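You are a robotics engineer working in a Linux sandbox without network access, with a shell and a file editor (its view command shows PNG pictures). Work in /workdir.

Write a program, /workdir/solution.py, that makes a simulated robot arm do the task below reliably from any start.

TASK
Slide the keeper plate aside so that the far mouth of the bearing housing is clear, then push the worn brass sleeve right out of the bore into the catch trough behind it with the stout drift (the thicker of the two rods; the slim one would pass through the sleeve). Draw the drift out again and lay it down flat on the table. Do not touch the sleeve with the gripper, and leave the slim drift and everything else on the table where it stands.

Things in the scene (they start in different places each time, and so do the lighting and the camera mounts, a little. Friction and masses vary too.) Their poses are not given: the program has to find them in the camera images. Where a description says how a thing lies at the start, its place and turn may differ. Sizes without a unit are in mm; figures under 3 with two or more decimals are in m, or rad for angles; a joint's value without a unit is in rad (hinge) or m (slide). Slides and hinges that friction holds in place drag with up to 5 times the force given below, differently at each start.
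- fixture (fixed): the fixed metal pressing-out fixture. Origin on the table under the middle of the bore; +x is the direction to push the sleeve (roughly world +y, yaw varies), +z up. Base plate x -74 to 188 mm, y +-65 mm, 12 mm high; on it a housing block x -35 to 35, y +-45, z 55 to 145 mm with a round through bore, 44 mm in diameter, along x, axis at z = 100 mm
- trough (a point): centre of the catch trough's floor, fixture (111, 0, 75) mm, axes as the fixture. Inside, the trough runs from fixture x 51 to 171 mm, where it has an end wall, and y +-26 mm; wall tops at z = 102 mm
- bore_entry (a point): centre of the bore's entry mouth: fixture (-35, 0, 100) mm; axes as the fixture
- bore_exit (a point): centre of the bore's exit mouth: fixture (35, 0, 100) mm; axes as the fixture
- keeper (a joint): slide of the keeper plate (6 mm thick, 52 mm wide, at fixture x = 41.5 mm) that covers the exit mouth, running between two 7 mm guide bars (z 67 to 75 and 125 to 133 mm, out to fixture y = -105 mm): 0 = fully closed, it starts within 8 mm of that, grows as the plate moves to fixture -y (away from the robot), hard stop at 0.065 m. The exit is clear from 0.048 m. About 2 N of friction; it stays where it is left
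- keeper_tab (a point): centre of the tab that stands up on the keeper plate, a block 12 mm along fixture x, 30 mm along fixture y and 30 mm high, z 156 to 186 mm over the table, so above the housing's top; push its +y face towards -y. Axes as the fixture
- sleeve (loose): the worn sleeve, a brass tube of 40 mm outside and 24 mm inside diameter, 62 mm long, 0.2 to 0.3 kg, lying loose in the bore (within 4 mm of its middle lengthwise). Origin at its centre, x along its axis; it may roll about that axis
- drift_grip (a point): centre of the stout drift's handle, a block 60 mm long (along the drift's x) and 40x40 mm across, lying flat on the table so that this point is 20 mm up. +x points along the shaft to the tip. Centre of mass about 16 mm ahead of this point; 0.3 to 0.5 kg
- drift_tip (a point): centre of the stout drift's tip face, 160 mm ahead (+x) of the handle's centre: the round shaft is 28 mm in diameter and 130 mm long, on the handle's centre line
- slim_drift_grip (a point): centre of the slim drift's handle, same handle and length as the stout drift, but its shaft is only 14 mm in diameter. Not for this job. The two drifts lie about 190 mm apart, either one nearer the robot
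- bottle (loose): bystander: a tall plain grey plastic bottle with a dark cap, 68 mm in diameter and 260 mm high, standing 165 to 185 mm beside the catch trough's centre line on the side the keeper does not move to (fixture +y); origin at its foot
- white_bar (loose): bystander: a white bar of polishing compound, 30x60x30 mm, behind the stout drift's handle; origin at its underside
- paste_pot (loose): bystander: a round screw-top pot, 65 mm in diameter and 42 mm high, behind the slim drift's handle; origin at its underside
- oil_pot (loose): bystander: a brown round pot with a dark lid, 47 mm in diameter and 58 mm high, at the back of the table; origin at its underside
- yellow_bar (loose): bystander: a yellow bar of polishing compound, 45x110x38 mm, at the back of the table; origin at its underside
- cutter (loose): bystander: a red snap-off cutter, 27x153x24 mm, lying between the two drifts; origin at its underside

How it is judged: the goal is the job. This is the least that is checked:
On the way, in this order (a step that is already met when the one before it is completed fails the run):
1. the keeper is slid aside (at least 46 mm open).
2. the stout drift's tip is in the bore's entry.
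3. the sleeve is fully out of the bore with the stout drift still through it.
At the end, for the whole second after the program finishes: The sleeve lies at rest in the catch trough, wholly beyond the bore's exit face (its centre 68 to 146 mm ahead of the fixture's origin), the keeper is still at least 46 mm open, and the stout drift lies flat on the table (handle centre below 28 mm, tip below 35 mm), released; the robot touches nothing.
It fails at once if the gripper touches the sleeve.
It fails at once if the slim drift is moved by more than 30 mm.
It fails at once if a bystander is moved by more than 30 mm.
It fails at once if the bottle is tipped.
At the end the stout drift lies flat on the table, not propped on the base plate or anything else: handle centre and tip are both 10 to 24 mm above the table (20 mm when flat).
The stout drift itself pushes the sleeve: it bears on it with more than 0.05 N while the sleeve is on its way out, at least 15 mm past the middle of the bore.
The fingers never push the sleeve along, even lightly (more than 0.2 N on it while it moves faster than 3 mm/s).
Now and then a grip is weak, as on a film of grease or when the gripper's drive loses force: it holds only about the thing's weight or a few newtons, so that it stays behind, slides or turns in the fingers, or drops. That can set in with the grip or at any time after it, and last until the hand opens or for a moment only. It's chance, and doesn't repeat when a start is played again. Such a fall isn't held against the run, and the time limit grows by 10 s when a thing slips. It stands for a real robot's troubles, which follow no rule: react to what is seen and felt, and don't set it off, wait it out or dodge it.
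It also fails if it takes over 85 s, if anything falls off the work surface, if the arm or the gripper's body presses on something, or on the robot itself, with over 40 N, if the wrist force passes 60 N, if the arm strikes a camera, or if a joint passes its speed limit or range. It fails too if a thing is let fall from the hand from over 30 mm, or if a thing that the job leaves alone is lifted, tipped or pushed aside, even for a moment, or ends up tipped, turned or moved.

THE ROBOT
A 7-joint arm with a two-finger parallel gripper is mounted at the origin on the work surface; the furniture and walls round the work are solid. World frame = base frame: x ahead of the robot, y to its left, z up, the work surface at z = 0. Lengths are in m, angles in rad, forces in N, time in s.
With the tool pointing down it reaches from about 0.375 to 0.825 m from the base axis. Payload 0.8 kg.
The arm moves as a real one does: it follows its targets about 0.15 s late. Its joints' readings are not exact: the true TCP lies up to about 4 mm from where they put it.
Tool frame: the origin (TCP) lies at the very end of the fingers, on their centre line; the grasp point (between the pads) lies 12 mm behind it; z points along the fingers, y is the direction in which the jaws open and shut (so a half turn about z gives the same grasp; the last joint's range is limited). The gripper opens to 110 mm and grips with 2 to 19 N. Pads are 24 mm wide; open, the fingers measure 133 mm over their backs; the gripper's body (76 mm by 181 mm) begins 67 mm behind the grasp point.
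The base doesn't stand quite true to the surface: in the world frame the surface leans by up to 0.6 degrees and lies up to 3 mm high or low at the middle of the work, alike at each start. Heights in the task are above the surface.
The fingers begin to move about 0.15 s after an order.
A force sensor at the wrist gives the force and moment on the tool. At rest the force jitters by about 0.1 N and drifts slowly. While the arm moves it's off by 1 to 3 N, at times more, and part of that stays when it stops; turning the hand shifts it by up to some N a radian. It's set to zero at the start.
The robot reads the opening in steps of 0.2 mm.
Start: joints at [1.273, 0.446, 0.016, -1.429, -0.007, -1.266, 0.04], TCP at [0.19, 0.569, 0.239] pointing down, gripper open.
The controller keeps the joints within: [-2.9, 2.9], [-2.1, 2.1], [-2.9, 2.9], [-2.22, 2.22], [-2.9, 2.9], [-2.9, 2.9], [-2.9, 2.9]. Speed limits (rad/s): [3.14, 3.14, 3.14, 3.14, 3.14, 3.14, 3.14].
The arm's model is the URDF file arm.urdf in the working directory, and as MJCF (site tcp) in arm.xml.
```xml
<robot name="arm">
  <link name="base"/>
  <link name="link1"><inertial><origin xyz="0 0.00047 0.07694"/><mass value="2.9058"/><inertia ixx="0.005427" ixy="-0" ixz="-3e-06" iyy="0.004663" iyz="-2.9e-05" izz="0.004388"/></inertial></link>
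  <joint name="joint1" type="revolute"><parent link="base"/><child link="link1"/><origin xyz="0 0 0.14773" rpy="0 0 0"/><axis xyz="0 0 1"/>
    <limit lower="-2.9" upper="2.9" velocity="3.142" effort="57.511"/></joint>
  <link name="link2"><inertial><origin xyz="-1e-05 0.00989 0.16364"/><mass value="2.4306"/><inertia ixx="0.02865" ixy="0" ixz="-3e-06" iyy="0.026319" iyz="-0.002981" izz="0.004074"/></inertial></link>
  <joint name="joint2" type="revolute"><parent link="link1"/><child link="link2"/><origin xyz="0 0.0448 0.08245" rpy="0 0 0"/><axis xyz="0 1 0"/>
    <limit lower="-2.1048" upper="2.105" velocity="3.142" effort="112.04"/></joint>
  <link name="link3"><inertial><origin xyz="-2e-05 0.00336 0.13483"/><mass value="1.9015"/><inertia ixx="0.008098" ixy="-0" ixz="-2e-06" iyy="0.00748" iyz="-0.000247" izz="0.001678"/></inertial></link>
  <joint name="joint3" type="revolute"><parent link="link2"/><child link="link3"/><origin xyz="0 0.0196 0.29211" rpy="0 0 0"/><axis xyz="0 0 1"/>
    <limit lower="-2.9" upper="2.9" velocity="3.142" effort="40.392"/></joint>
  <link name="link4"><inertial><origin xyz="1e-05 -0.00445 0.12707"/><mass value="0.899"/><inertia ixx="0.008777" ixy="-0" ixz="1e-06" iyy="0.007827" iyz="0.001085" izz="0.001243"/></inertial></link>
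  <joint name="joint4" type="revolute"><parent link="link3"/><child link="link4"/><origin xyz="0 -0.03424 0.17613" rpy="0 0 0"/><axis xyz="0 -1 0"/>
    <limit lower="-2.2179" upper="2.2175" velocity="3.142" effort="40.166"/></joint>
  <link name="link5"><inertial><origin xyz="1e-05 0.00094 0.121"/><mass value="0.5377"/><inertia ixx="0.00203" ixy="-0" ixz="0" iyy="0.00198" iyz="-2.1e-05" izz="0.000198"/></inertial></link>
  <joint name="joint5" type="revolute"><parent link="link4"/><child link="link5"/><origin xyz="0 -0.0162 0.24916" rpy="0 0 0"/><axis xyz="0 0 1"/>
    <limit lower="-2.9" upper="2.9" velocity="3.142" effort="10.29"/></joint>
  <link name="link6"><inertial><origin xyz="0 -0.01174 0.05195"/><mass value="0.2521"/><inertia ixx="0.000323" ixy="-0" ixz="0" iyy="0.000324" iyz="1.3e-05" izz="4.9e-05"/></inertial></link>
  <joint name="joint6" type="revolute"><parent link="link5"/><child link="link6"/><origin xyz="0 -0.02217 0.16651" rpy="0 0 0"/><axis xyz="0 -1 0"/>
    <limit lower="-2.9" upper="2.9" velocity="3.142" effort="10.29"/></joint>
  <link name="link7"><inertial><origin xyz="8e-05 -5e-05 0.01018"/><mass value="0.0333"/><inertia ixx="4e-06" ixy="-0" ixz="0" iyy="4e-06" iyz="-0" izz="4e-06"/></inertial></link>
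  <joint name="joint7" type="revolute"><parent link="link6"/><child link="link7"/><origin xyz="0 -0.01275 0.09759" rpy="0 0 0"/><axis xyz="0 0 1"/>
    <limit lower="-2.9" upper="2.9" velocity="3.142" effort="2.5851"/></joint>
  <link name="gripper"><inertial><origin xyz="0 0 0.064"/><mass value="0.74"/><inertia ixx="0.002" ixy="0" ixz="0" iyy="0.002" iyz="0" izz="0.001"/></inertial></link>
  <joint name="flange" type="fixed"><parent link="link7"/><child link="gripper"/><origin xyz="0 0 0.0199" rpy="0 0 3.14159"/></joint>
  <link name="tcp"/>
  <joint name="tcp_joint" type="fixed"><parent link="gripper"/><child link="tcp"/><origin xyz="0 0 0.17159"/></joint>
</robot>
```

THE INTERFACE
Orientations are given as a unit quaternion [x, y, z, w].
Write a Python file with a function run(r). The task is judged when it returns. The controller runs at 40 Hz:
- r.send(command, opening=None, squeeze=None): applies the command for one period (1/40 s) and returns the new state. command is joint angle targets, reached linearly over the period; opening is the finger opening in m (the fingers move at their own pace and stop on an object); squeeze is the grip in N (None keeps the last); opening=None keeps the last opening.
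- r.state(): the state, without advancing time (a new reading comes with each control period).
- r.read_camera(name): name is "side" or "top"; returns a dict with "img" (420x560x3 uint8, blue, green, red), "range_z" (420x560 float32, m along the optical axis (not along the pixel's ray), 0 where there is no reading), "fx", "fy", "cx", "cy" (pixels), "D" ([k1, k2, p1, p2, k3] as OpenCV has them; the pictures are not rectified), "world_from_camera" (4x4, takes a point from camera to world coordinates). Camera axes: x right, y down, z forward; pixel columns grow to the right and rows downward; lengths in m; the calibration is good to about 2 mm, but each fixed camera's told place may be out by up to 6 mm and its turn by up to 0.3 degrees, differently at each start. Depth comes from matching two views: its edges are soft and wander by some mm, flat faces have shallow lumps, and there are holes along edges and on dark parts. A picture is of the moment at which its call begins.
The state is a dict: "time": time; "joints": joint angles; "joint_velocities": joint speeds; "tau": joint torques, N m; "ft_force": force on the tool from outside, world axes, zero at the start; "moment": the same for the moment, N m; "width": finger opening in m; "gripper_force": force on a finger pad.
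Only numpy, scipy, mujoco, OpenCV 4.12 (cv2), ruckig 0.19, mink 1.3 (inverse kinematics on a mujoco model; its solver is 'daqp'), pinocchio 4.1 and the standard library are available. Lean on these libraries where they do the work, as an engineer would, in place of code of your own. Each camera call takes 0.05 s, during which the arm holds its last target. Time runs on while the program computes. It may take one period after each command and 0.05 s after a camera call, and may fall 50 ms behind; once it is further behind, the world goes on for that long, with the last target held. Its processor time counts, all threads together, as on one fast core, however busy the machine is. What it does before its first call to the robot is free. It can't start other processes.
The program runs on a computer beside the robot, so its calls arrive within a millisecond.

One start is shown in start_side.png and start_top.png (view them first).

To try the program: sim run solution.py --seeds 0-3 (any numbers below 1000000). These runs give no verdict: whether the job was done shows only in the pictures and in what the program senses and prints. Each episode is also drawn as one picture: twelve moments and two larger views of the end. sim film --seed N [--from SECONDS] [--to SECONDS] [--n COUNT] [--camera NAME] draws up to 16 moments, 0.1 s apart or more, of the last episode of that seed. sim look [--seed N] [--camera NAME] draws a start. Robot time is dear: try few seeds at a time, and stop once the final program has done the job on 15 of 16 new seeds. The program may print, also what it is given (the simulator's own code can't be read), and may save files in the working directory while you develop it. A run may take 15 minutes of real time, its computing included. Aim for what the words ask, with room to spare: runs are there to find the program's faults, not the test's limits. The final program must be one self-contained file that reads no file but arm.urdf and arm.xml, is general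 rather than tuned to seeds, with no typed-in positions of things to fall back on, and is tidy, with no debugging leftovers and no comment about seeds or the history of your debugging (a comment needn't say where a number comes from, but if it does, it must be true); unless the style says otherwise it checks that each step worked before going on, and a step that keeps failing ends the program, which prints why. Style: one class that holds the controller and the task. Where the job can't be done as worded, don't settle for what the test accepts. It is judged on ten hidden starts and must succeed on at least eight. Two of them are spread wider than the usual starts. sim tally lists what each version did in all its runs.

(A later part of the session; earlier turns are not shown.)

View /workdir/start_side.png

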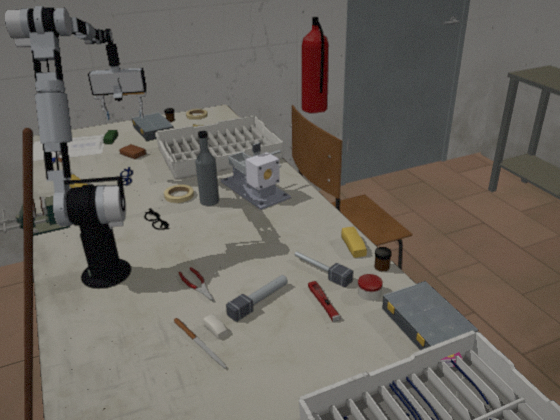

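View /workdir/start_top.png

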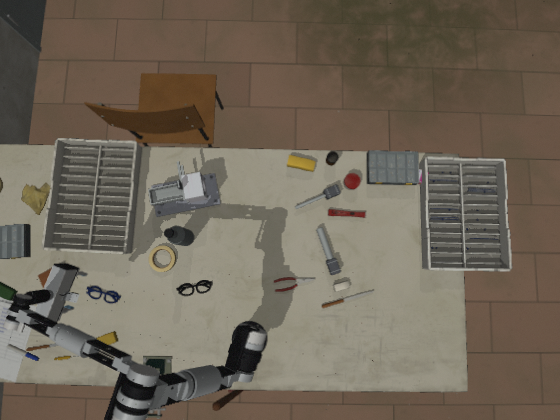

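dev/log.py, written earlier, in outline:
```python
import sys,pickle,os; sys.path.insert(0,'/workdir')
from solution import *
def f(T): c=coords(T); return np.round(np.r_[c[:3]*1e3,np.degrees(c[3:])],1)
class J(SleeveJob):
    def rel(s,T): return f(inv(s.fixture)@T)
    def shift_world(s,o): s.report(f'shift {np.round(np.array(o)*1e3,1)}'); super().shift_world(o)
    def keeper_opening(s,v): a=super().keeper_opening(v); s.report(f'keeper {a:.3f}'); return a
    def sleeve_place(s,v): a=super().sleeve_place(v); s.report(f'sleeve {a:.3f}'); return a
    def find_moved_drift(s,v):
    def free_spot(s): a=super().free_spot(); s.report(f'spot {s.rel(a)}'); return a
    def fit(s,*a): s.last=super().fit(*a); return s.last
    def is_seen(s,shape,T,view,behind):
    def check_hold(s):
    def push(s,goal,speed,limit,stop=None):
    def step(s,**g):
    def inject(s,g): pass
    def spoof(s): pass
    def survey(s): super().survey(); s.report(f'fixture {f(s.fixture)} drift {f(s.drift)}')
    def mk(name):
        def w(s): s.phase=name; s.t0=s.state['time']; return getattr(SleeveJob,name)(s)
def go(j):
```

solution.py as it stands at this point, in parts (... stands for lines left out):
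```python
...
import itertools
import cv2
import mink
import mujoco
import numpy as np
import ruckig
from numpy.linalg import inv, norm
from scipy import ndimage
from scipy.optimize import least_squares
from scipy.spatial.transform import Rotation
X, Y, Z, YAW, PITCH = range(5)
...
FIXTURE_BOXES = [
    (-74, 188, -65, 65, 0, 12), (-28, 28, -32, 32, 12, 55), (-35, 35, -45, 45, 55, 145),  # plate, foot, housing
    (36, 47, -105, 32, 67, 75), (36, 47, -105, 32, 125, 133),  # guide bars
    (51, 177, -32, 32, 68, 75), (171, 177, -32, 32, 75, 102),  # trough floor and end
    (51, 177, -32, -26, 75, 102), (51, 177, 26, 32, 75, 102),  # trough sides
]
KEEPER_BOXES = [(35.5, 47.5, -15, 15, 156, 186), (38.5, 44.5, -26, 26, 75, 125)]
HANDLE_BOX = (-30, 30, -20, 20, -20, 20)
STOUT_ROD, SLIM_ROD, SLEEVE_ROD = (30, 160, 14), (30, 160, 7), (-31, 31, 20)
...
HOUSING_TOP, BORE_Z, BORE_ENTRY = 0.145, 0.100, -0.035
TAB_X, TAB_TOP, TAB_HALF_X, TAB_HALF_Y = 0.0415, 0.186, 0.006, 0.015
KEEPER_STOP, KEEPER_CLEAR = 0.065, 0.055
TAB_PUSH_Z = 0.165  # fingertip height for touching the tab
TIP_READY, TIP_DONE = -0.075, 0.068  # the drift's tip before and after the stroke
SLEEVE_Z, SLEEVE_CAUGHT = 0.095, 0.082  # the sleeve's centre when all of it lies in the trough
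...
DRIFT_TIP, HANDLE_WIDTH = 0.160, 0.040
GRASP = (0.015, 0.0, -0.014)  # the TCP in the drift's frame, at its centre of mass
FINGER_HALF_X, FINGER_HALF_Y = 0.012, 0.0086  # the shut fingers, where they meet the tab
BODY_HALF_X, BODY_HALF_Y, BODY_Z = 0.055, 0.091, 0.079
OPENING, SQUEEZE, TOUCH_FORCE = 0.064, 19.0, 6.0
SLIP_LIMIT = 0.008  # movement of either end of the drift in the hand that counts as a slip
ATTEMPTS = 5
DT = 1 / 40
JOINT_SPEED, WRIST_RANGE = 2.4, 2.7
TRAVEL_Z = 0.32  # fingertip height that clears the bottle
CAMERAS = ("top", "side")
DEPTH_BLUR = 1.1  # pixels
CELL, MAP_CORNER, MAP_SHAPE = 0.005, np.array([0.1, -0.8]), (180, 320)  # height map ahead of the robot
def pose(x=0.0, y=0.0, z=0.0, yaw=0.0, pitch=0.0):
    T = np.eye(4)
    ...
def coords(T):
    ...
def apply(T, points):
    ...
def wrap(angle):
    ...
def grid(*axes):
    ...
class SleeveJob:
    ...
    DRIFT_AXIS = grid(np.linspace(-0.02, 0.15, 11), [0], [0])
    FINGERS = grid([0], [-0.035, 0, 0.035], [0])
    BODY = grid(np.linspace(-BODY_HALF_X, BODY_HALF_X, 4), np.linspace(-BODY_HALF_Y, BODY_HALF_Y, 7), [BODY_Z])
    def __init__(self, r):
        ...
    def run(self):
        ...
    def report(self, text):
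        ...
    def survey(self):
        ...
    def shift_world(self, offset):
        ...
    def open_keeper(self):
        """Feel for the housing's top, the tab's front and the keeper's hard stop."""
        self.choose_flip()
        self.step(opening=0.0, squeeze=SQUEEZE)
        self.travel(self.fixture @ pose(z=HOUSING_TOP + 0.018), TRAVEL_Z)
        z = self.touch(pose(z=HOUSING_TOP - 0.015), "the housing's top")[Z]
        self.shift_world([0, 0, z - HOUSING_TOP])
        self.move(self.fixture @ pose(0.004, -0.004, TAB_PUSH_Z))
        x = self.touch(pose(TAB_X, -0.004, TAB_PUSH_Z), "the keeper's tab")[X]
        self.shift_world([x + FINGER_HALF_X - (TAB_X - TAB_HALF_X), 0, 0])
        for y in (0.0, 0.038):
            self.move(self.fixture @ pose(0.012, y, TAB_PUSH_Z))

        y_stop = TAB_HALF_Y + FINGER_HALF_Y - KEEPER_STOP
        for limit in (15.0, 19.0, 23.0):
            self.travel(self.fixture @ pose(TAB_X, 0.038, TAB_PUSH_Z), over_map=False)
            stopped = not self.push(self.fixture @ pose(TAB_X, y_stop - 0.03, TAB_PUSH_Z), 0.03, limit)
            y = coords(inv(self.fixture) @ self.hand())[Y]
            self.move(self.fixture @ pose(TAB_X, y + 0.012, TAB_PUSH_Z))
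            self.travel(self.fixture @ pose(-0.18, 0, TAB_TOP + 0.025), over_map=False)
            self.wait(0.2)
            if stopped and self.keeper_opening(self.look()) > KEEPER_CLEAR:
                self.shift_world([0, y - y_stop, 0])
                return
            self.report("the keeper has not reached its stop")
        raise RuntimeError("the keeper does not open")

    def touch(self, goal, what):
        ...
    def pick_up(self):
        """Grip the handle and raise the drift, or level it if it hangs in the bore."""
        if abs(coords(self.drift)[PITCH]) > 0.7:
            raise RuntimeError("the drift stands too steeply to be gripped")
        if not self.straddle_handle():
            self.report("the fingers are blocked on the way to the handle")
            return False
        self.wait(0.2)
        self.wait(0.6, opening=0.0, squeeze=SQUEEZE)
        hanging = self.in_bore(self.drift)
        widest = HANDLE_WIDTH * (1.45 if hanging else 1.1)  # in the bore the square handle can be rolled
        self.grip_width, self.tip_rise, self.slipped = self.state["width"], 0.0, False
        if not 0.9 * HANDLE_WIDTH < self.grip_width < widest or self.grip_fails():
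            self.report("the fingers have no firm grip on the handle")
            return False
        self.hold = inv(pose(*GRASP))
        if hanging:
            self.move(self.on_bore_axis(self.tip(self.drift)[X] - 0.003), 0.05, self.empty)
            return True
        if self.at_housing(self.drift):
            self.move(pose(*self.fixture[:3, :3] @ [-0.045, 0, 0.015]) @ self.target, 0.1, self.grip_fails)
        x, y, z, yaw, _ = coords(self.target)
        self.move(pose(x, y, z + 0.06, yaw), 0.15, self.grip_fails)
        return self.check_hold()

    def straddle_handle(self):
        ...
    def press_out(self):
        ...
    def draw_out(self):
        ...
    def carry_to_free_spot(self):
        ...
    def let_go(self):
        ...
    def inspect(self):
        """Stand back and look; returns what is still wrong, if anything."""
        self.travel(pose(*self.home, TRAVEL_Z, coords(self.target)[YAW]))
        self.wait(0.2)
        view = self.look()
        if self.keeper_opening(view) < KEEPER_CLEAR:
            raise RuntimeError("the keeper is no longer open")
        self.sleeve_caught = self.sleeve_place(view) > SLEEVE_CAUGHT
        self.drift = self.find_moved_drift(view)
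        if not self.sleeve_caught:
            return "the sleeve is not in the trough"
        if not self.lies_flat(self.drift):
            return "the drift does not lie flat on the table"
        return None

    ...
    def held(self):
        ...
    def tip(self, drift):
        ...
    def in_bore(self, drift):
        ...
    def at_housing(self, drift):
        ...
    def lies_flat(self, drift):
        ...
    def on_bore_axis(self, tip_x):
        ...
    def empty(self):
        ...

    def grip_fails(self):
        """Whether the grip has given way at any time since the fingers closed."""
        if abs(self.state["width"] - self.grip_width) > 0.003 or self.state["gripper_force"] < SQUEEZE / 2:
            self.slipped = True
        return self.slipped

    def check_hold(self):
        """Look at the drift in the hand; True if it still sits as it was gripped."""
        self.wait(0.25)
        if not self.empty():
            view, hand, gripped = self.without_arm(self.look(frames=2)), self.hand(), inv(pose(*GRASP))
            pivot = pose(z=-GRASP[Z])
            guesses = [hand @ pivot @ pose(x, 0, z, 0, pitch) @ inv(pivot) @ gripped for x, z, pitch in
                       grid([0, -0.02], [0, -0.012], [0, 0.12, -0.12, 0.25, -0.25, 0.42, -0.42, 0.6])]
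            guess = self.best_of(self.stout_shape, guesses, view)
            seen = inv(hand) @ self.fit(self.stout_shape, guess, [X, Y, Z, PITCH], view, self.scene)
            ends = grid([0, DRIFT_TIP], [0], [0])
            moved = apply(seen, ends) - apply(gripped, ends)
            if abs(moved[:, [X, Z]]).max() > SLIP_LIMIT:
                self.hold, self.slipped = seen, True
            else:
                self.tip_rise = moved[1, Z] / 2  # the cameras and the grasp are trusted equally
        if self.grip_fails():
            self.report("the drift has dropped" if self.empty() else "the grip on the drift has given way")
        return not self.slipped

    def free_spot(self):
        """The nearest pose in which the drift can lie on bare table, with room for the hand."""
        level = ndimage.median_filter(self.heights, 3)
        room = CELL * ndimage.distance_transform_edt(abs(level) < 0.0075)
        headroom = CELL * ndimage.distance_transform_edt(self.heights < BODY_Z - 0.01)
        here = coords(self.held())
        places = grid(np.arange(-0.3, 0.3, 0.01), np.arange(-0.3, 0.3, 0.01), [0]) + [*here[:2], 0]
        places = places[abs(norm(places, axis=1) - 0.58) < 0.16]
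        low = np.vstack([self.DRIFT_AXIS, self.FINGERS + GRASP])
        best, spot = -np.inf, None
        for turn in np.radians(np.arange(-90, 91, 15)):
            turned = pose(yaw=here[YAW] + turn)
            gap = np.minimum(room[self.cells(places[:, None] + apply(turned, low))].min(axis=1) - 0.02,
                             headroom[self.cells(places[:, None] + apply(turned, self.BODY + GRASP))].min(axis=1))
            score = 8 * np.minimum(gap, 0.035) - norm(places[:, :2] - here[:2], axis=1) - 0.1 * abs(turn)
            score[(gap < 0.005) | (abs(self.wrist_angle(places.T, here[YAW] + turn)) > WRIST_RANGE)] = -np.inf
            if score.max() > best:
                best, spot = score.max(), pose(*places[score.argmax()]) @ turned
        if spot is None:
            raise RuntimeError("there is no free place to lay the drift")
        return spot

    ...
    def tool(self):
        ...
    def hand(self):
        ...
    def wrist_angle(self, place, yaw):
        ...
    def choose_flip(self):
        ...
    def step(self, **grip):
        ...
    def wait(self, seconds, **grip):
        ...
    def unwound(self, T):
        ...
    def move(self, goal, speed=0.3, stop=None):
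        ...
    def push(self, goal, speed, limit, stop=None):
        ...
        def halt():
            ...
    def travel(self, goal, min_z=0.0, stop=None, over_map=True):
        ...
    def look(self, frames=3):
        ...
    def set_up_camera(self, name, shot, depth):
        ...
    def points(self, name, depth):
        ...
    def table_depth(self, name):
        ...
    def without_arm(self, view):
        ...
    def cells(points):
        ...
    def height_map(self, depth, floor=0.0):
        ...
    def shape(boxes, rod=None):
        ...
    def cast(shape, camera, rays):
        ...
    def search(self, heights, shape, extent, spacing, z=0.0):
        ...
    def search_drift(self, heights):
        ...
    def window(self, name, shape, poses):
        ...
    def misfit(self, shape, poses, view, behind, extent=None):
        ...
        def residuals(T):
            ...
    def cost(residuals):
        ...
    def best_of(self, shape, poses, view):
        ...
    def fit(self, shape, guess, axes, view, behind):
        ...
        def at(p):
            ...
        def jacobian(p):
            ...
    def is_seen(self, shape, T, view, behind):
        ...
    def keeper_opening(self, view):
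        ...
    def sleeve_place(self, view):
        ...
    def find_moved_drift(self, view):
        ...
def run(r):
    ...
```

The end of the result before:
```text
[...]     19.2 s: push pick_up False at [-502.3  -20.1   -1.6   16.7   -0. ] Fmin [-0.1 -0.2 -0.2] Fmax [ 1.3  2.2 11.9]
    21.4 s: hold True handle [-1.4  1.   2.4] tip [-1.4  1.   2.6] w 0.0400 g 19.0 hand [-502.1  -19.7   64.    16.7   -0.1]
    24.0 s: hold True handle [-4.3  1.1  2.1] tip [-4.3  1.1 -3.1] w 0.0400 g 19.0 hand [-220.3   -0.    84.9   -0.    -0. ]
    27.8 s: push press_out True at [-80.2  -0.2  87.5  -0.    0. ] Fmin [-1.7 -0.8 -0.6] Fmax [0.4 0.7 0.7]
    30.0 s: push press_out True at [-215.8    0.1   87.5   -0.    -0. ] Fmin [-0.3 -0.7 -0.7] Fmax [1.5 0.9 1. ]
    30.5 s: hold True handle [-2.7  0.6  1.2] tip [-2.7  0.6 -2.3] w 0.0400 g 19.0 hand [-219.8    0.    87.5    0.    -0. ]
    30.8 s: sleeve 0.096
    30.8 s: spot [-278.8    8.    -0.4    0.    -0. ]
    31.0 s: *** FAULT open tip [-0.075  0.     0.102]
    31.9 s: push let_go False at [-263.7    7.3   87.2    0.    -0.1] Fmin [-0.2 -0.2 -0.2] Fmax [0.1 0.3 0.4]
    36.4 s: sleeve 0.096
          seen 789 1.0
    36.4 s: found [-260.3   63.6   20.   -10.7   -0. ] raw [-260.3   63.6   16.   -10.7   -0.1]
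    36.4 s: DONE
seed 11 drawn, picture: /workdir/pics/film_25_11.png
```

```bash
cd /workdir; python - <<'E'
s=open('solution.py').read()
def rep(a,b):
    global s
    assert s.count(a)==1,a
    s=s.replace(a,b)
rep('self.report("the drift has dropped" if self.empty() else "the grip on the drift has given way")','self.report("the grip on the drift has given way")')
rep('''            self.wait(0.2)
        self.hold = None
''','''            self.wait(0.2)
        if self.hold is not None and self.empty():
            self.report("the drift has dropped out of the fingers")
        self.hold = None
''')
rep('''        self.travel(pose(*self.home, TRAVEL_Z, coords(self.target)[YAW]))
''','''        here = coords(self.target)
        same_wrist = self.wrist_angle(self.home, 0.0) - self.wrist_angle(here, here[YAW])
        self.travel(pose(*self.home, TRAVEL_Z, same_wrist))
''')
open('solution.py','w').write(s)
E
sim film --seed 1 --from 18.6 --to 20.6 --n 6 --camera side
```

```bash
cd /workdir; sim run solution.py --seeds 100-103
```

```text
picture: /workdir/pics/part_3_1.png
```

```text
seed 100: ran (40.38 s, 1.13 s of it while the program computed)
  peaks (forces smoothed over 0.04 s; joint_speed as a share of its limit): {'wrist_N': 23.35, 'joint_speed': 0.58}
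  printed:
    38.9 s: done: the sleeve is in the trough and the drift lies on the table
seed 101: ran (39.53 s, 1.18 s of it while the program computed)
  peaks (forces smoothed over 0.04 s; joint_speed as a share of its limit): {'wrist_N': 22.66, 'joint_speed': 0.47}
  printed:
    38.0 s: done: the sleeve is in the trough and the drift lies on the table
seed 102: ran (56.4 s, 1.68 s of it while the program computed)
  peaks (forces smoothed over 0.04 s; joint_speed as a share of its limit): {'wrist_N': 20.17, 'joint_speed': 0.37}
  printed:
    23.4 s: the grip on the drift has given way
    31.2 s: the sleeve is not in the trough
    54.8 s: done: the sleeve is in the trough and the drift lies on the table
seed 103: ran (42.03 s, 1.3 s of it while the program computed)
  peaks (forces smoothed over 0.04 s; joint_speed as a share of its limit): {'wrist_N': 21.89, 'joint_speed': 0.4}
  printed:
    40.4 s: done: the sleeve is in the trough and the drift lies on the table
seed 100 drawn, picture: /workdir/pics/film_29_100.png
seed 101 drawn, picture: /workdir/pics/film_29_101.png
seed 102 drawn, picture: /workdir/pics/film_29_102.png
seed 103 drawn, picture: /workdir/pics/film_29_103.png
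4 run
```

View /workdir/pics/part_3_1.png

View /workdir/pics/film_29_102.png

```bash
cd /workdir; sed -n 1,330p solution.py; awk 'length>120' solution.py
```

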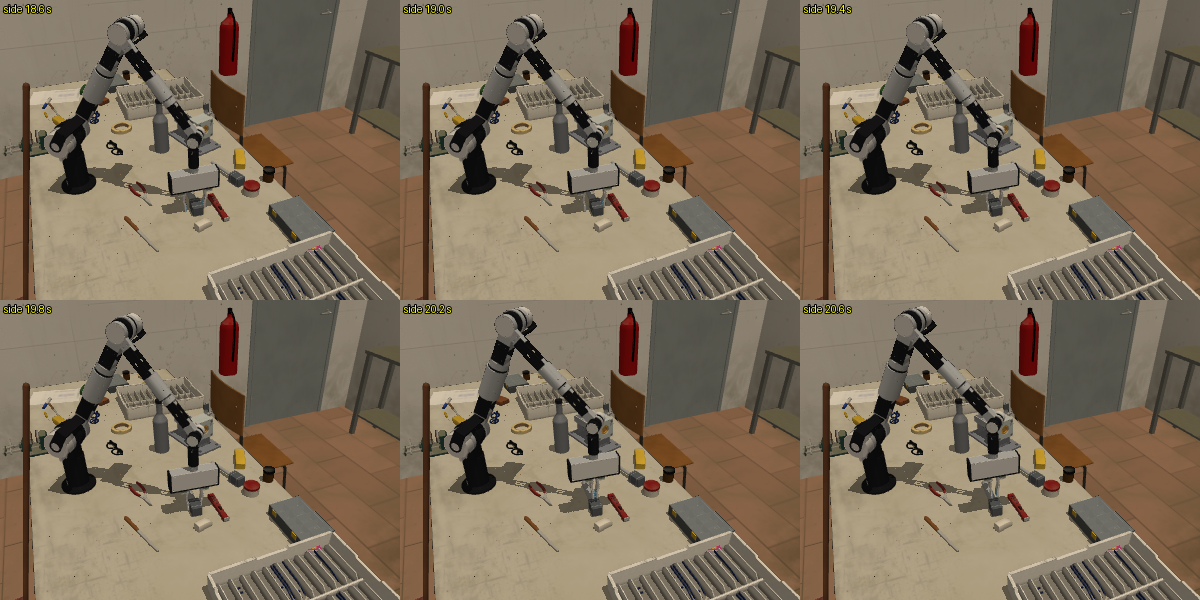

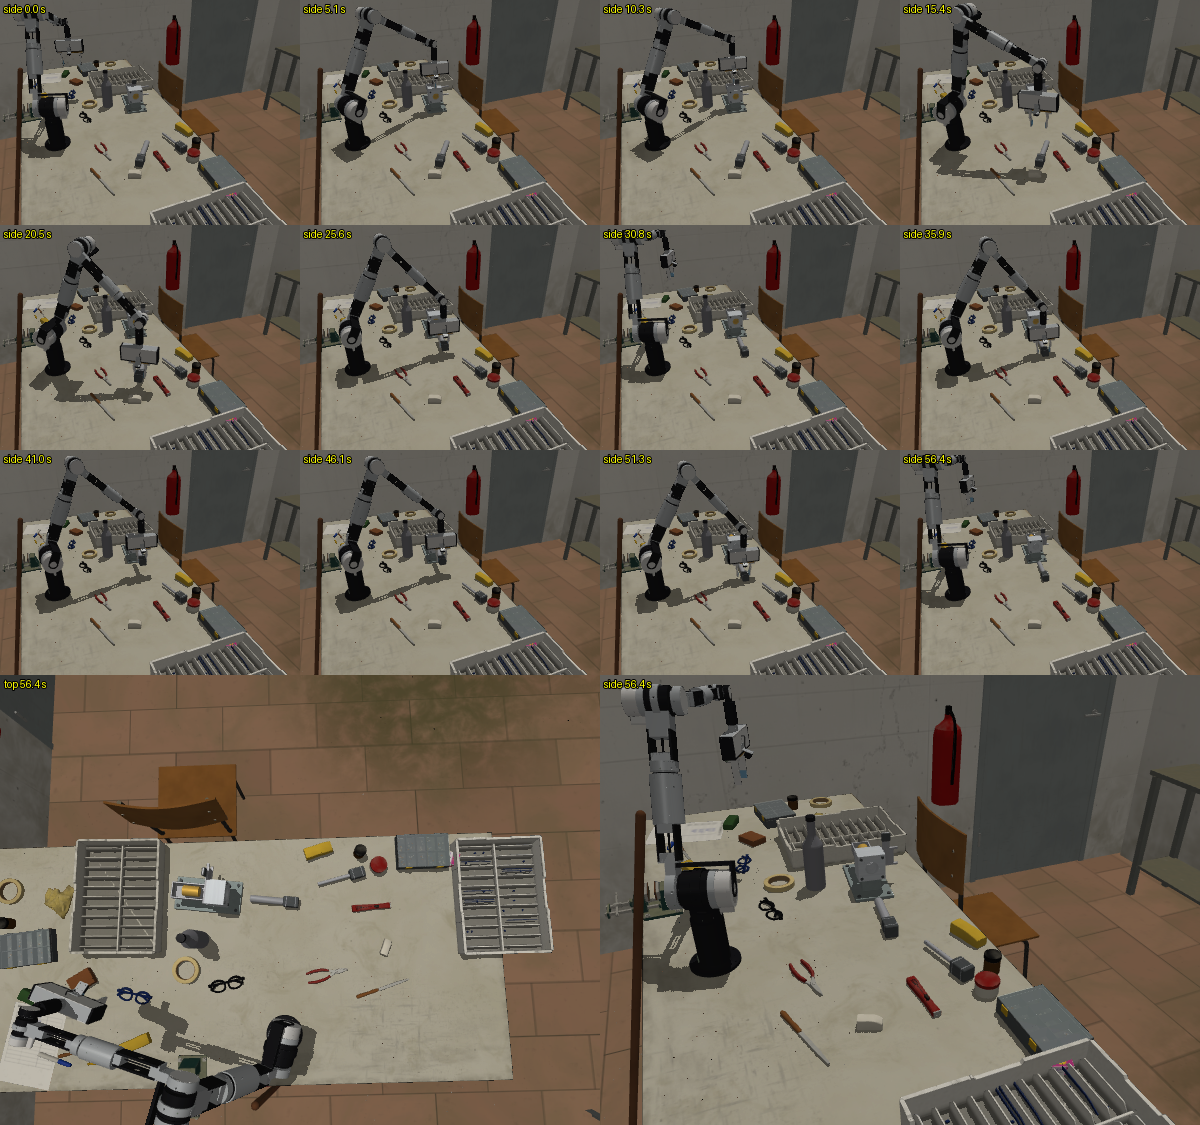

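```text
"""Open the keeper and press the worn sleeve out of its housing with the stout drift.

Parts are found by rendering their shapes into the depth pictures and comparing. The cameras are
less exact than the bore's clearance, so the fixture is also touched in x, y and z while the keeper
is opened, and both cameras are shifted to agree with the touches. Whenever the grip fails, the
drift is set down, found again and picked up afresh.

Poses are 4x4 matrices in m. The hand frame has its origin at the TCP, z up the fingers towards the
wrist, and x along the shaft of the drift it holds.
"""
import itertools

import cv2
import mink
import mujoco
import numpy as np
import ruckig
from numpy.linalg import inv, norm
from scipy import ndimage
from scipy.optimize import least_squares
from scipy.spatial.transform import Rotation

X, Y, Z, YAW, PITCH = range(5)

# Shapes, as boxes (x0, x1, y0, y1, z0, z1) and rods along x (x0, x1, radius), in mm.
FIXTURE_BOXES = [
    (-74, 188, -65, 65, 0, 12), (-28, 28, -32, 32, 12, 55), (-35, 35, -45, 45, 55, 145),  # plate, foot, housing
    (36, 47, -105, 32, 67, 75), (36, 47, -105, 32, 125, 133),  # guide bars
    (51, 177, -32, 32, 68, 75), (171, 177, -32, 32, 75, 102),  # trough floor and end
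    (51, 177, -32, -26, 75, 102), (51, 177, 26, 32, 75, 102),  # trough sides
]
KEEPER_BOXES = [(35.5, 47.5, -15, 15, 156, 186), (38.5, 44.5, -26, 26, 75, 125)]
HANDLE_BOX = (-30, 30, -20, 20, -20, 20)
STOUT_ROD, SLIM_ROD, SLEEVE_ROD = (30, 160, 14), (30, 160, 7), (-31, 31, 20)

# Places in the fixture's frame.
HOUSING_TOP, BORE_Z, BORE_ENTRY = 0.145, 0.100, -0.035
TAB_X, TAB_TOP, TAB_HALF_X, TAB_HALF_Y = 0.0415, 0.186, 0.006, 0.015
KEEPER_STOP, KEEPER_CLEAR = 0.065, 0.055
TAB_PUSH_Z = 0.165  # fingertip height for touching the tab
TIP_READY, TIP_DONE = -0.075, 0.068  # the drift's tip before and after the stroke
SLEEVE_Z, SLEEVE_CAUGHT = 0.095, 0.082  # the sleeve's centre when all of it lies in the trough

# Drift and hand.
DRIFT_TIP, HANDLE_WIDTH = 0.160, 0.040
GRASP = (0.015, 0.0, -0.014)  # the TCP in the drift's frame, at its centre of mass
FINGER_HALF_X, FINGER_HALF_Y = 0.012, 0.0086  # the shut fingers, where they meet the tab
BODY_HALF_X, BODY_HALF_Y, BODY_Z = 0.055, 0.091, 0.079
OPENING, SQUEEZE, TOUCH_FORCE = 0.064, 19.0, 6.0
SLIP_LIMIT = 0.008  # movement of either end of the drift in the hand that counts as a slip
ATTEMPTS = 5

DT = 1 / 40
JOINT_SPEED, WRIST_RANGE = 2.4, 2.7
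TRAVEL_Z = 0.32  # fingertip height that clears the bottle

CAMERAS = ("top", "side")
DEPTH_BLUR = 1.1  # pixels
CELL, MAP_CORNER, MAP_SHAPE = 0.005, np.array([0.1, -0.8]), (180, 320)  # height map ahead of the robot


def pose(x=0.0, y=0.0, z=0.0, yaw=0.0, pitch=0.0):
    T = np.eye(4)
    T[:3, :3] = Rotation.from_euler("ZY", [yaw, pitch]).as_matrix()
    T[:3, 3] = x, y, z
    return T


def coords(T):
    """The inverse of pose(); any roll is dropped."""
    return np.array([*T[:3, 3], np.arctan2(T[1, 0], T[0, 0]), -np.arcsin(T[2, 0])])


def apply(T, points):
    return np.asarray(points) @ T[:3, :3].T + T[:3, 3]


def wrap(angle):
    return (angle + np.pi) % (2 * np.pi) - np.pi


def grid(*axes):
    return np.array(list(itertools.product(*axes)), float)


class SleeveJob:
    """The arm's controller, its perception and the task."""

    DRIFT_AXIS = grid(np.linspace(-0.02, 0.15, 11), [0], [0])
    FINGERS = grid([0], [-0.035, 0, 0.035], [0])
    BODY = grid(np.linspace(-BODY_HALF_X, BODY_HALF_X, 4), np.linspace(-BODY_HALF_Y, BODY_HALF_Y, 7), [BODY_Z])

    def __init__(self, r):
        self.r = r
        model = mujoco.MjModel.from_xml_path("arm.xml")
        self.planned, self.measured = mink.Configuration(model), mink.Configuration(model)
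        self.reach = mink.FrameTask("tcp", "site", position_cost=1.0, orientation_cost=0.3)
        self.elbow_up = mink.PostureTask(model, cost=[0, 0, 0.02, 0, 0, 0, 0])
        self.elbow_up.set_target(np.zeros(model.nq))
        self.limits = [mink.ConfigurationLimit(model, min_distance_from_limits=0.02)]

        self.fixture_shape = self.shape(FIXTURE_BOXES + KEEPER_BOXES)
        self.keeper_shape = self.shape(KEEPER_BOXES)
        self.sleeve_shape = self.shape([], SLEEVE_ROD)
        self.stout_shape = self.shape([HANDLE_BOX], STOUT_ROD)
        self.slim_shape = self.shape([HANDLE_BOX], SLIM_ROD)

        self.rays, self.mount = {}, {}  # per camera: pixel rays, and pose in the world
        self.scene = {}  # per camera: depth of the scene without the stout drift
        self.heights = None  # height map of that scene
        self.fixture = self.drift = None  # poses where last seen
        self.hold = None  # the drift's pose in the hand, while it is gripped
        self.grip_width = HANDLE_WIDTH
        self.tip_rise = 0.0  # how much higher the held tip is than the grasp alone would put it
        self.slipped = self.sleeve_caught = False
        self.flip = 0.0  # 0 or pi: which way round the gripper is in the hand frame

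        self.state = r.state()
        self.planned.update(self.state["joints"])
        self.target = self.hand()
        self.home = self.target[:2, 3].copy()

    # ------------------------------------------------------------------ task

    def run(self):
        self.survey()
        self.open_keeper()
        for _ in range(ATTEMPTS):
            if self.pick_up():
                if not self.sleeve_caught:
                    self.press_out()
                self.carry_to_free_spot()
            self.let_go()
            trouble = self.inspect()
            if not trouble:
                return
            self.report(trouble)
        raise RuntimeError(f"after {ATTEMPTS} attempts {trouble}")

    def report(self, text):
        print(f"{self.state['time']:.1f} s: {text}")

    def survey(self):
        """Find the fixture and the stout drift, and remember the rest of the scene."""
        view = self.look(frames=5)
        table = {name: self.table_depth(name) for name in CAMERAS}
        guess = self.search(self.height_map(view["top"]), self.fixture_shape, (-0.09, 0.2, -0.075, 0.08), 0.015)
        self.fixture = self.fit(self.fixture_shape, guess, [X, Y, YAW], {"top": view["top"]}, table)
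        from_side = self.fit(self.fixture_shape, self.fixture, [X, Y], {"side": view["side"]}, table)
        if not self.is_seen(self.fixture_shape, self.fixture, {"top": view["top"]}, table):
            raise RuntimeError("the fixture is not in view")
        gap = (from_side - self.fixture)[:3, 3]
        self.mount["side"] = pose(*-gap) @ self.mount["side"]

        heights = self.height_map(view["top"])
        for _ in range(3):
            guess = self.search_drift(heights)
            self.drift = self.fit(self.stout_shape, guess, [X, Y, YAW], view, table)
            stout, slim = (self.cost(self.misfit(shape, [self.drift], view, table, self.stout_shape)(self.drift))
                           for shape in (self.stout_shape, self.slim_shape))
            if stout < slim and self.is_seen(self.stout_shape, self.drift, view, table):
                break
            heights[self.cells(apply(guess, grid(*2 * [np.arange(-0.03, 0.03, CELL / 2)], [0])))] = 0
        else:
            raise RuntimeError("the stout drift is not in view")

        for name in CAMERAS:
            covered = np.isfinite(self.cast(self.stout_shape, inv(self.drift) @ self.mount[name], self.rays[name]))
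            self.scene[name] = np.where(ndimage.binary_dilation(covered, iterations=3), table[name], view[name])
        self.shift_world(gap / 2 @ self.fixture[:3, :3])

    def shift_world(self, offset):
        """Move the cameras, and all they have seen, by an offset in the fixture's axes."""
        shift = pose(*self.fixture[:3, :3] @ offset)
        self.fixture, self.drift = shift @ self.fixture, shift @ self.drift
        self.mount = {name: shift @ T for name, T in self.mount.items()}
        self.heights = self.height_map(self.scene["top"], floor=self.fixture[Z, 3])
        self.heights[self.cells(apply(self.fixture, grid([TAB_X], np.arange(-0.08, 0, CELL), [0])))] = TAB_TOP

    def open_keeper(self):
        """Feel for the housing's top, the tab's front and the keeper's hard stop."""
        self.choose_flip()
        self.step(opening=0.0, squeeze=SQUEEZE)
        self.travel(self.fixture @ pose(z=HOUSING_TOP + 0.018), TRAVEL_Z)
        z = self.touch(pose(z=HOUSING_TOP - 0.015), "the housing's top")[Z]
        self.shift_world([0, 0, z - HOUSING_TOP])
        self.move(self.fixture @ pose(0.004, -0.004, TAB_PUSH_Z))
        x = self.touch(pose(TAB_X, -0.004, TAB_PUSH_Z), "the keeper's tab")[X]
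        self.shift_world([x + FINGER_HALF_X - (TAB_X - TAB_HALF_X), 0, 0])
        for y in (0.0, 0.038):
            self.move(self.fixture @ pose(0.012, y, TAB_PUSH_Z))

        y_stop = TAB_HALF_Y + FINGER_HALF_Y - KEEPER_STOP
        for limit in (15.0, 19.0, 23.0):
            self.travel(self.fixture @ pose(TAB_X, 0.038, TAB_PUSH_Z), over_map=False)
            stopped = not self.push(self.fixture @ pose(TAB_X, y_stop - 0.03, TAB_PUSH_Z), 0.03, limit)
            y = coords(inv(self.fixture) @ self.hand())[Y]
            self.move(self.fixture @ pose(TAB_X, y + 0.012, TAB_PUSH_Z))
            self.travel(self.fixture @ pose(-0.18, 0, TAB_TOP + 0.025), over_map=False)
            self.wait(0.2)
            if stopped and self.keeper_opening(self.look()) > KEEPER_CLEAR:
                self.shift_world([0, y - y_stop, 0])
                return
            self.report("the keeper has not reached its stop")
        raise RuntimeError("the keeper does not open")

    def touch(self, goal, what):
        """Creep towards a goal in the fixture's frame; returns where the fingers met something."""
        if self.push(self.fixture @ goal, 0.02, TOUCH_FORCE):
            raise RuntimeError(f"could not feel {what}")
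        return coords(inv(self.fixture) @ self.hand())

    def pick_up(self):
        """Grip the handle and raise the drift, or level it if it hangs in the bore."""
        if abs(coords(self.drift)[PITCH]) > 0.7:
            raise RuntimeError("the drift stands too steeply to be gripped")
        if not self.straddle_handle():
            self.report("the fingers are blocked on the way to the handle")
            return False
        self.wait(0.2)
        self.wait(0.6, opening=0.0, squeeze=SQUEEZE)
        hanging = self.in_bore(self.drift)
        widest = HANDLE_WIDTH * (1.45 if hanging else 1.1)  # in the bore the square handle can be rolled
        self.grip_width, self.tip_rise, self.slipped = self.state["width"], 0.0, False
        if not 0.9 * HANDLE_WIDTH < self.grip_width < widest or self.grip_fails():
            self.report("the fingers have no firm grip on the handle")
            return False
        self.hold = inv(pose(*GRASP))
        if hanging:
            self.move(self.on_bore_axis(self.tip(self.drift)[X] - 0.003), 0.05, self.empty)
            return True
        if self.at_housing(self.drift):
            self.move(pose(*self.fixture[:3, :3] @ [-0.045, 0, 0.015]) @ self.target, 0.1, self.grip_fails)
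        x, y, z, yaw, _ = coords(self.target)
        self.move(pose(x, y, z + 0.06, yaw), 0.15, self.grip_fails)
        return self.check_hold()

    def straddle_handle(self):
        """Bring the open fingers round the handle, feeling for the table if the drift lies on it."""
        grasp = self.drift @ pose(*GRASP)
        self.choose_flip()
        self.step(opening=OPENING)
        self.travel(grasp @ pose(z=0.05))
        if not self.push(grasp, 0.06, TOUCH_FORCE):
            return False
        if self.lies_flat(self.drift) and not self.push(grasp @ pose(z=-0.014), 0.015, TOUCH_FORCE):
            grasp[Z, 3] = self.hand()[Z, 3] + HANDLE_WIDTH / 2 + GRASP[Z]
        return self.move(grasp)

    def press_out(self):
        """Line the drift up with the bore, push it through and draw it back, twice if need be."""
        if not self.in_bore(self.drift):
            self.travel(self.on_bore_axis(TIP_READY), stop=self.grip_fails)
            if not self.check_hold():
                return
        for _ in range(2):
            if not self.push(self.on_bore_axis(TIP_DONE), 0.045, 10.0, self.grip_fails) and not self.slipped:
                self.report("the drift is blocked on its way through the bore")
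            if not self.draw_out():
                return
            self.sleeve_caught = self.sleeve_place(self.look(frames=2)) > SLEEVE_CAUGHT
            if self.sleeve_caught:
                return

    def draw_out(self):
        """Pull the drift straight back from the housing; True if it is out and still held as gripped."""
        stroke = self.tip(self.target @ self.hold)[X] - TIP_READY
        if not self.push(pose(*-stroke * self.fixture[:3, X]) @ self.target, 0.08, 15.0, self.empty):
            self.slipped = True
        return self.check_hold()

    def carry_to_free_spot(self):
        if not self.empty() and self.at_housing(self.held()):
            self.draw_out()
        if self.empty():
            return
        if self.in_bore(self.held()):
            raise RuntimeError("the drift is stuck in the bore")
        x, y, _, yaw, _ = coords(self.free_spot() @ pose(*GRASP))
        self.travel(pose(x, y, self.target[Z, 3], yaw), stop=self.empty)

    def let_go(self):
        """Lower the drift until the table bears it, open the fingers and draw them away."""
        if self.hold is not None and not self.empty():
            x, y, _, yaw, _ = coords(self.target)
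            self.push(pose(x, y, self.fixture[Z, 3] + 0.002, yaw), 0.04, 8.0, self.empty)
            self.wait(0.2)
        if self.hold is not None and self.empty():
            self.report("the drift has dropped out of the fingers")
        self.hold = None
        self.wait(0.6, opening=OPENING)
        self.move(self.target @ pose(z=0.06), 0.2)

    def inspect(self):
        """Stand back and look; returns what is still wrong, if anything."""
        here = coords(self.target)
        same_wrist = self.wrist_angle(self.home, 0.0) - self.wrist_angle(here, here[YAW])
        self.travel(pose(*self.home, TRAVEL_Z, same_wrist))
        self.wait(0.2)
        view = self.look()
        if self.keeper_opening(view) < KEEPER_CLEAR:
            raise RuntimeError("the keeper is no longer open")
        self.sleeve_caught = self.sleeve_place(view) > SLEEVE_CAUGHT
        self.drift = self.find_moved_drift(view)
        if not self.sleeve_caught:
            return "the sleeve is not in the trough"
        if not self.lies_flat(self.drift):
            return "the drift does not lie flat on the table"
        return None

    # ------------------------------------------------------------------ the drift in the hand

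    def held(self):
        return self.hand() @ self.hold

    def tip(self, drift):
        """The drift's tip in the fixture's frame."""
        return apply(inv(self.fixture) @ drift, [DRIFT_TIP, 0, 0])

    def in_bore(self, drift):
        x, y, z = self.tip(drift)
        return x > BORE_ENTRY - 0.005 and np.hypot(y, z - BORE_Z) < 0.025

    def at_housing(self, drift):
        """Whether the tip is in the bore, or close to the housing's entry face or under it."""
        x, y, _ = self.tip(drift)
        return BORE_ENTRY - 0.025 < x < TIP_DONE + 0.03 and abs(y) < 0.06

    def lies_flat(self, drift):
        """Whether the drift is at table height, with nothing under it that could prop it up."""
```

```bash
cd /workdir; cat > dev/h.py <<'E'
import sys; sys.path.insert(0,'/workdir/dev')
from log import *
class K(J):
    n=0
    def without_arm(s,v):
        s.n+=1; pickle.dump(dict(v=v,scene=s.scene,mount=s.mount,rays=s.rays,F=s.fixture,state=s.state,flip=s.flip),open(f'/workdir/data/h{s.n}.pkl','wb')); return super().without_arm(v)
    def check_hold(s):
        a=super().check_hold()
        if s.n==2: raise RuntimeError('enough')
        return a
def run(r): go(K(r))
E
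sim run dev/h.py --seeds 102-102 | grep -e hold -e shift -e pick_up
cat > dev/p6.py <<'E'
import sys,os; sys.path.insert(0,'/workdir'); os.chdir('/workdir')
from log import *
np.set_printoptions(suppress=True)
d=pickle.load(open('data/h2.pkl','rb'))
class R:
    def state(s): return d['state']
j=SleeveJob(R()); j.scene,j.mount,j.rays,j.fixture,j.flip=d['scene'],d['mount'],d['rays'],d['F'],d['flip']
v=j.without_arm(d['v']); g=j.hand()@inv(pose(*GRASP)); ims=[]
for ns in (CAMERAS,('top',),('side',)):
    T=j.fit(j.stout_shape,g,[0,1,2,4],{n:v[n] for n in ns},j.scene); print(ns,f(inv(g)@T),f(inv(g)@T@pose(.16)))
for n in CAMERAS:
    w=j.window(n,j.stout_shape,[g]); ok=np.isfinite(v[n][w]+j.scene[n][w]); r=np.zeros(ok.shape); r[ok]=j.misfit(j.stout_shape,[g],{n:v[n]},j.scene)(g)
    im=np.hstack([np.nan_to_num((j.scene[n]-d['v'][n])[w])/.25*255,128+r*20]); im=cv2.applyColorMap(np.clip(im,0,255).astype(np.uint8),cv2.COLORMAP_TURBO); im[:,ok.shape[1]:][~ok]=0
    z=np.zeros((70,150,3),np.uint8); im=im[:70,:150]; z[:im.shape[0],:im.shape[1]]=im; ims.append(z)
cv2.imwrite('pics/a.png',cv2.resize(np.vstack(ims),None,fx=8,fy=8,interpolation=0))
E
python dev/p6.py
```

View /workdir/pics/a.png

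```text
    0.5 s: shift [-4.2  2.5  0. ]
    5.2 s: shift [0.  0.  0.4]
    7.3 s: shift [2.3 0.  0. ]
    14.0 s: shift [0.  3.7 0. ]
    17.3 s: push pick_up True at [-559.    85.3   10.6  -27.1    0. ] Fmin [-0.6 -0.7 -1.2] Fmax [0.4 0.3 0.7]
    18.3 s: push pick_up False at [-559.    85.3   -1.7  -27.1    0. ] Fmin [-0.9 -0.2 -0.2] Fmax [1.3 1.4 8.4]
    20.5 s: hold True handle [0.3 1.9 1.6] tip [ 0.2  1.9 -3.8] w 0.0400 g 19.0 hand [-558.3   85.3   63.8  -27.1   -0. ]
    23.4 s: hold True handle [-0.4  2.7  1.6] tip [-0.4  2.7  3.6] w 0.0400 g 19.0 hand [-220.1    0.1   88.    -0.    -0. ]
('top', 'side') [-0.4  2.7  1.6 -0.  -0.7] [159.6   2.7   3.6  -0.   -0.7]
('top',) [ 0.  0.  0. -0. -0.] [160.   0.   0.  -0.  -0.]
('side',) [-1.2  3.   1.7 -0.  -0.7] [158.8   3.    3.8  -0.   -0.7]
```

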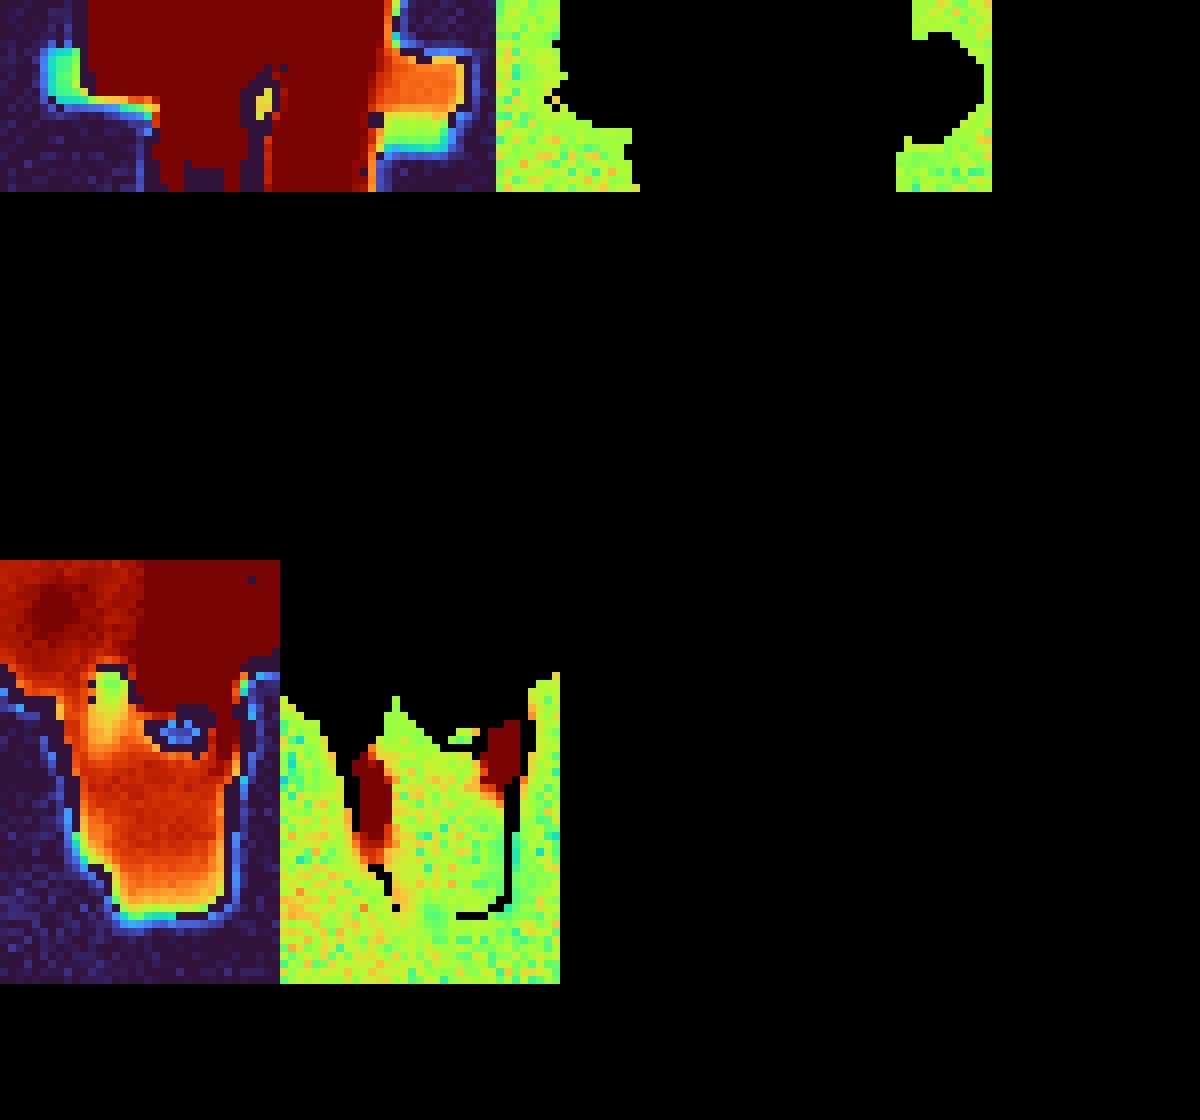

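```bash
cd /workdir; python - <<'E'
s=open('solution.py').read()
i=s.index('    def check_hold(self):'); j=s.index('    def free_spot(self):')
s=s[:i]+'''    def check_hold(self):
        """Look at the drift in the hand; True if it still sits as it was gripped."""
        self.wait(0.25)
        if not self.empty():
            seen, ends = self.see_hold(), grid([0, DRIFT_TIP], [0], [0])
            moved = apply(seen, ends) - (ends - GRASP)
            if abs(moved[:, [X, Z]]).max() > SLIP_LIMIT:
                self.hold, self.slipped = seen, True
            else:
                self.tip_rise = moved[1, Z] / 2  # the cameras and the grasp are trusted equally
        if self.grip_fails():
            self.report("the grip on the drift has given way")
        return not self.slipped

    def see_hold(self):
        """The drift's pose in the hand. The wrist can hide the tip, so a tilt needs clear evidence."""
        view, hand = self.without_arm(self.look(frames=2)), self.hand()
        guesses = [hand @ pose(x, 0, z - GRASP[Z], 0, pitch) @ pose(-GRASP[X]) for x, z, pitch in
                   grid([0, -0.02], [0, -0.012], [0, 0.12, -0.12, 0.25, -0.25, 0.42, -0.42, 0.6])]
        guess = self.best_of(self.stout_shape, guesses, view)
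        level = self.fit(self.stout_shape, guesses[0], [X, Y, Z], view, self.scene)
        tilted = self.fit(self.stout_shape, guess, [X, Y, Z, PITCH], view, self.scene)
        residuals = self.misfit(self.stout_shape, [level, tilted], view, self.scene)
        evidence = self.cost(residuals(level)) - self.cost(residuals(tilted))
        return inv(hand) @ (tilted if evidence > TILT_EVIDENCE else level)

'''+s[j:]
s=s.replace("ATTEMPTS = 5\n","TILT_EVIDENCE = 15.0  # fall in the picture misfit's cost that makes a tilt in the hand credible\nATTEMPTS = 5\n")
open('solution.py','w').write(s)
E
cat >> dev/p6.py <<'E'
print('--- synthetic tilts (hand frame turned under the same picture)')
for k in (1,2):
    d=pickle.load(open(f'data/h{k}.pkl','rb')); j.state=d['state']; j.look=lambda frames:d['v']
    H=SleeveJob.hand(j)
    for p in (0,.04,-.04,.08,-.08,.2,-.2):
        j.hand=lambda:H@pose(z=.014)@pose(pitch=p)@pose(z=-.014)
        cs=[]; j.cost=lambda r:(cs.append(SleeveJob.cost(r)),cs[-1])[1]
        T=j.see_hold(); print(k,p,round(cs[-2]-cs[-1],1),f(T@pose(.16)@pose(*GRASP)@pose(-.16)))
E
python dev/p6.py
```

```text
('top', 'side') [-0.4  2.7  1.6 -0.  -0.7] [159.6   2.7   3.6  -0.   -0.7]
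('top',) [ 0.  0.  0. -0. -0.] [160.   0.   0.  -0.  -0.]
('side',) [-1.2  3.   1.7 -0.  -0.7] [158.8   3.    3.8  -0.   -0.7]
--- synthetic tilts (hand frame turned under the same picture)
1 0 6.4 [ 1.2  2.1  1.3 -0.  -0. ]
1 0.04 3.4 [ 0.   1.8  1.2 -0.  -0. ]
1 -0.04 44.3 [-0.7  1.9  1.4 -0.   3.6]
1 0.08 33.5 [ 0.9  1.9  1.4 -0.  -3.3]
1 -0.08 87.9 [-1.3  1.9  1.3 -0.   6.3]
1 0.2 125.3 [ 2.   1.8  1.5 -0.  -9.7]
1 -0.2 234.7 [-2.7  1.9  1.6 -0.  13.1]
2 0 -0.4 [-0.2  2.7  1.5  0.   0. ]
2 0.04 12.9 [ 0.1  2.5  0.7 -0.   0. ]
2 -0.04 1.6 [-0.6  2.8  2.3  0.   0. ]
2 0.08 37.5 [ 0.9  2.7  1.8  0.  -5.5]
2 -0.08 14.4 [-0.6  2.9  3.2  0.   0. ]
2 0.2 147.0 [  2.    2.8   1.8  -0.  -11.7]
2 -0.2 53.3 [-2.7  2.7  2.1  0.  10.9]
```

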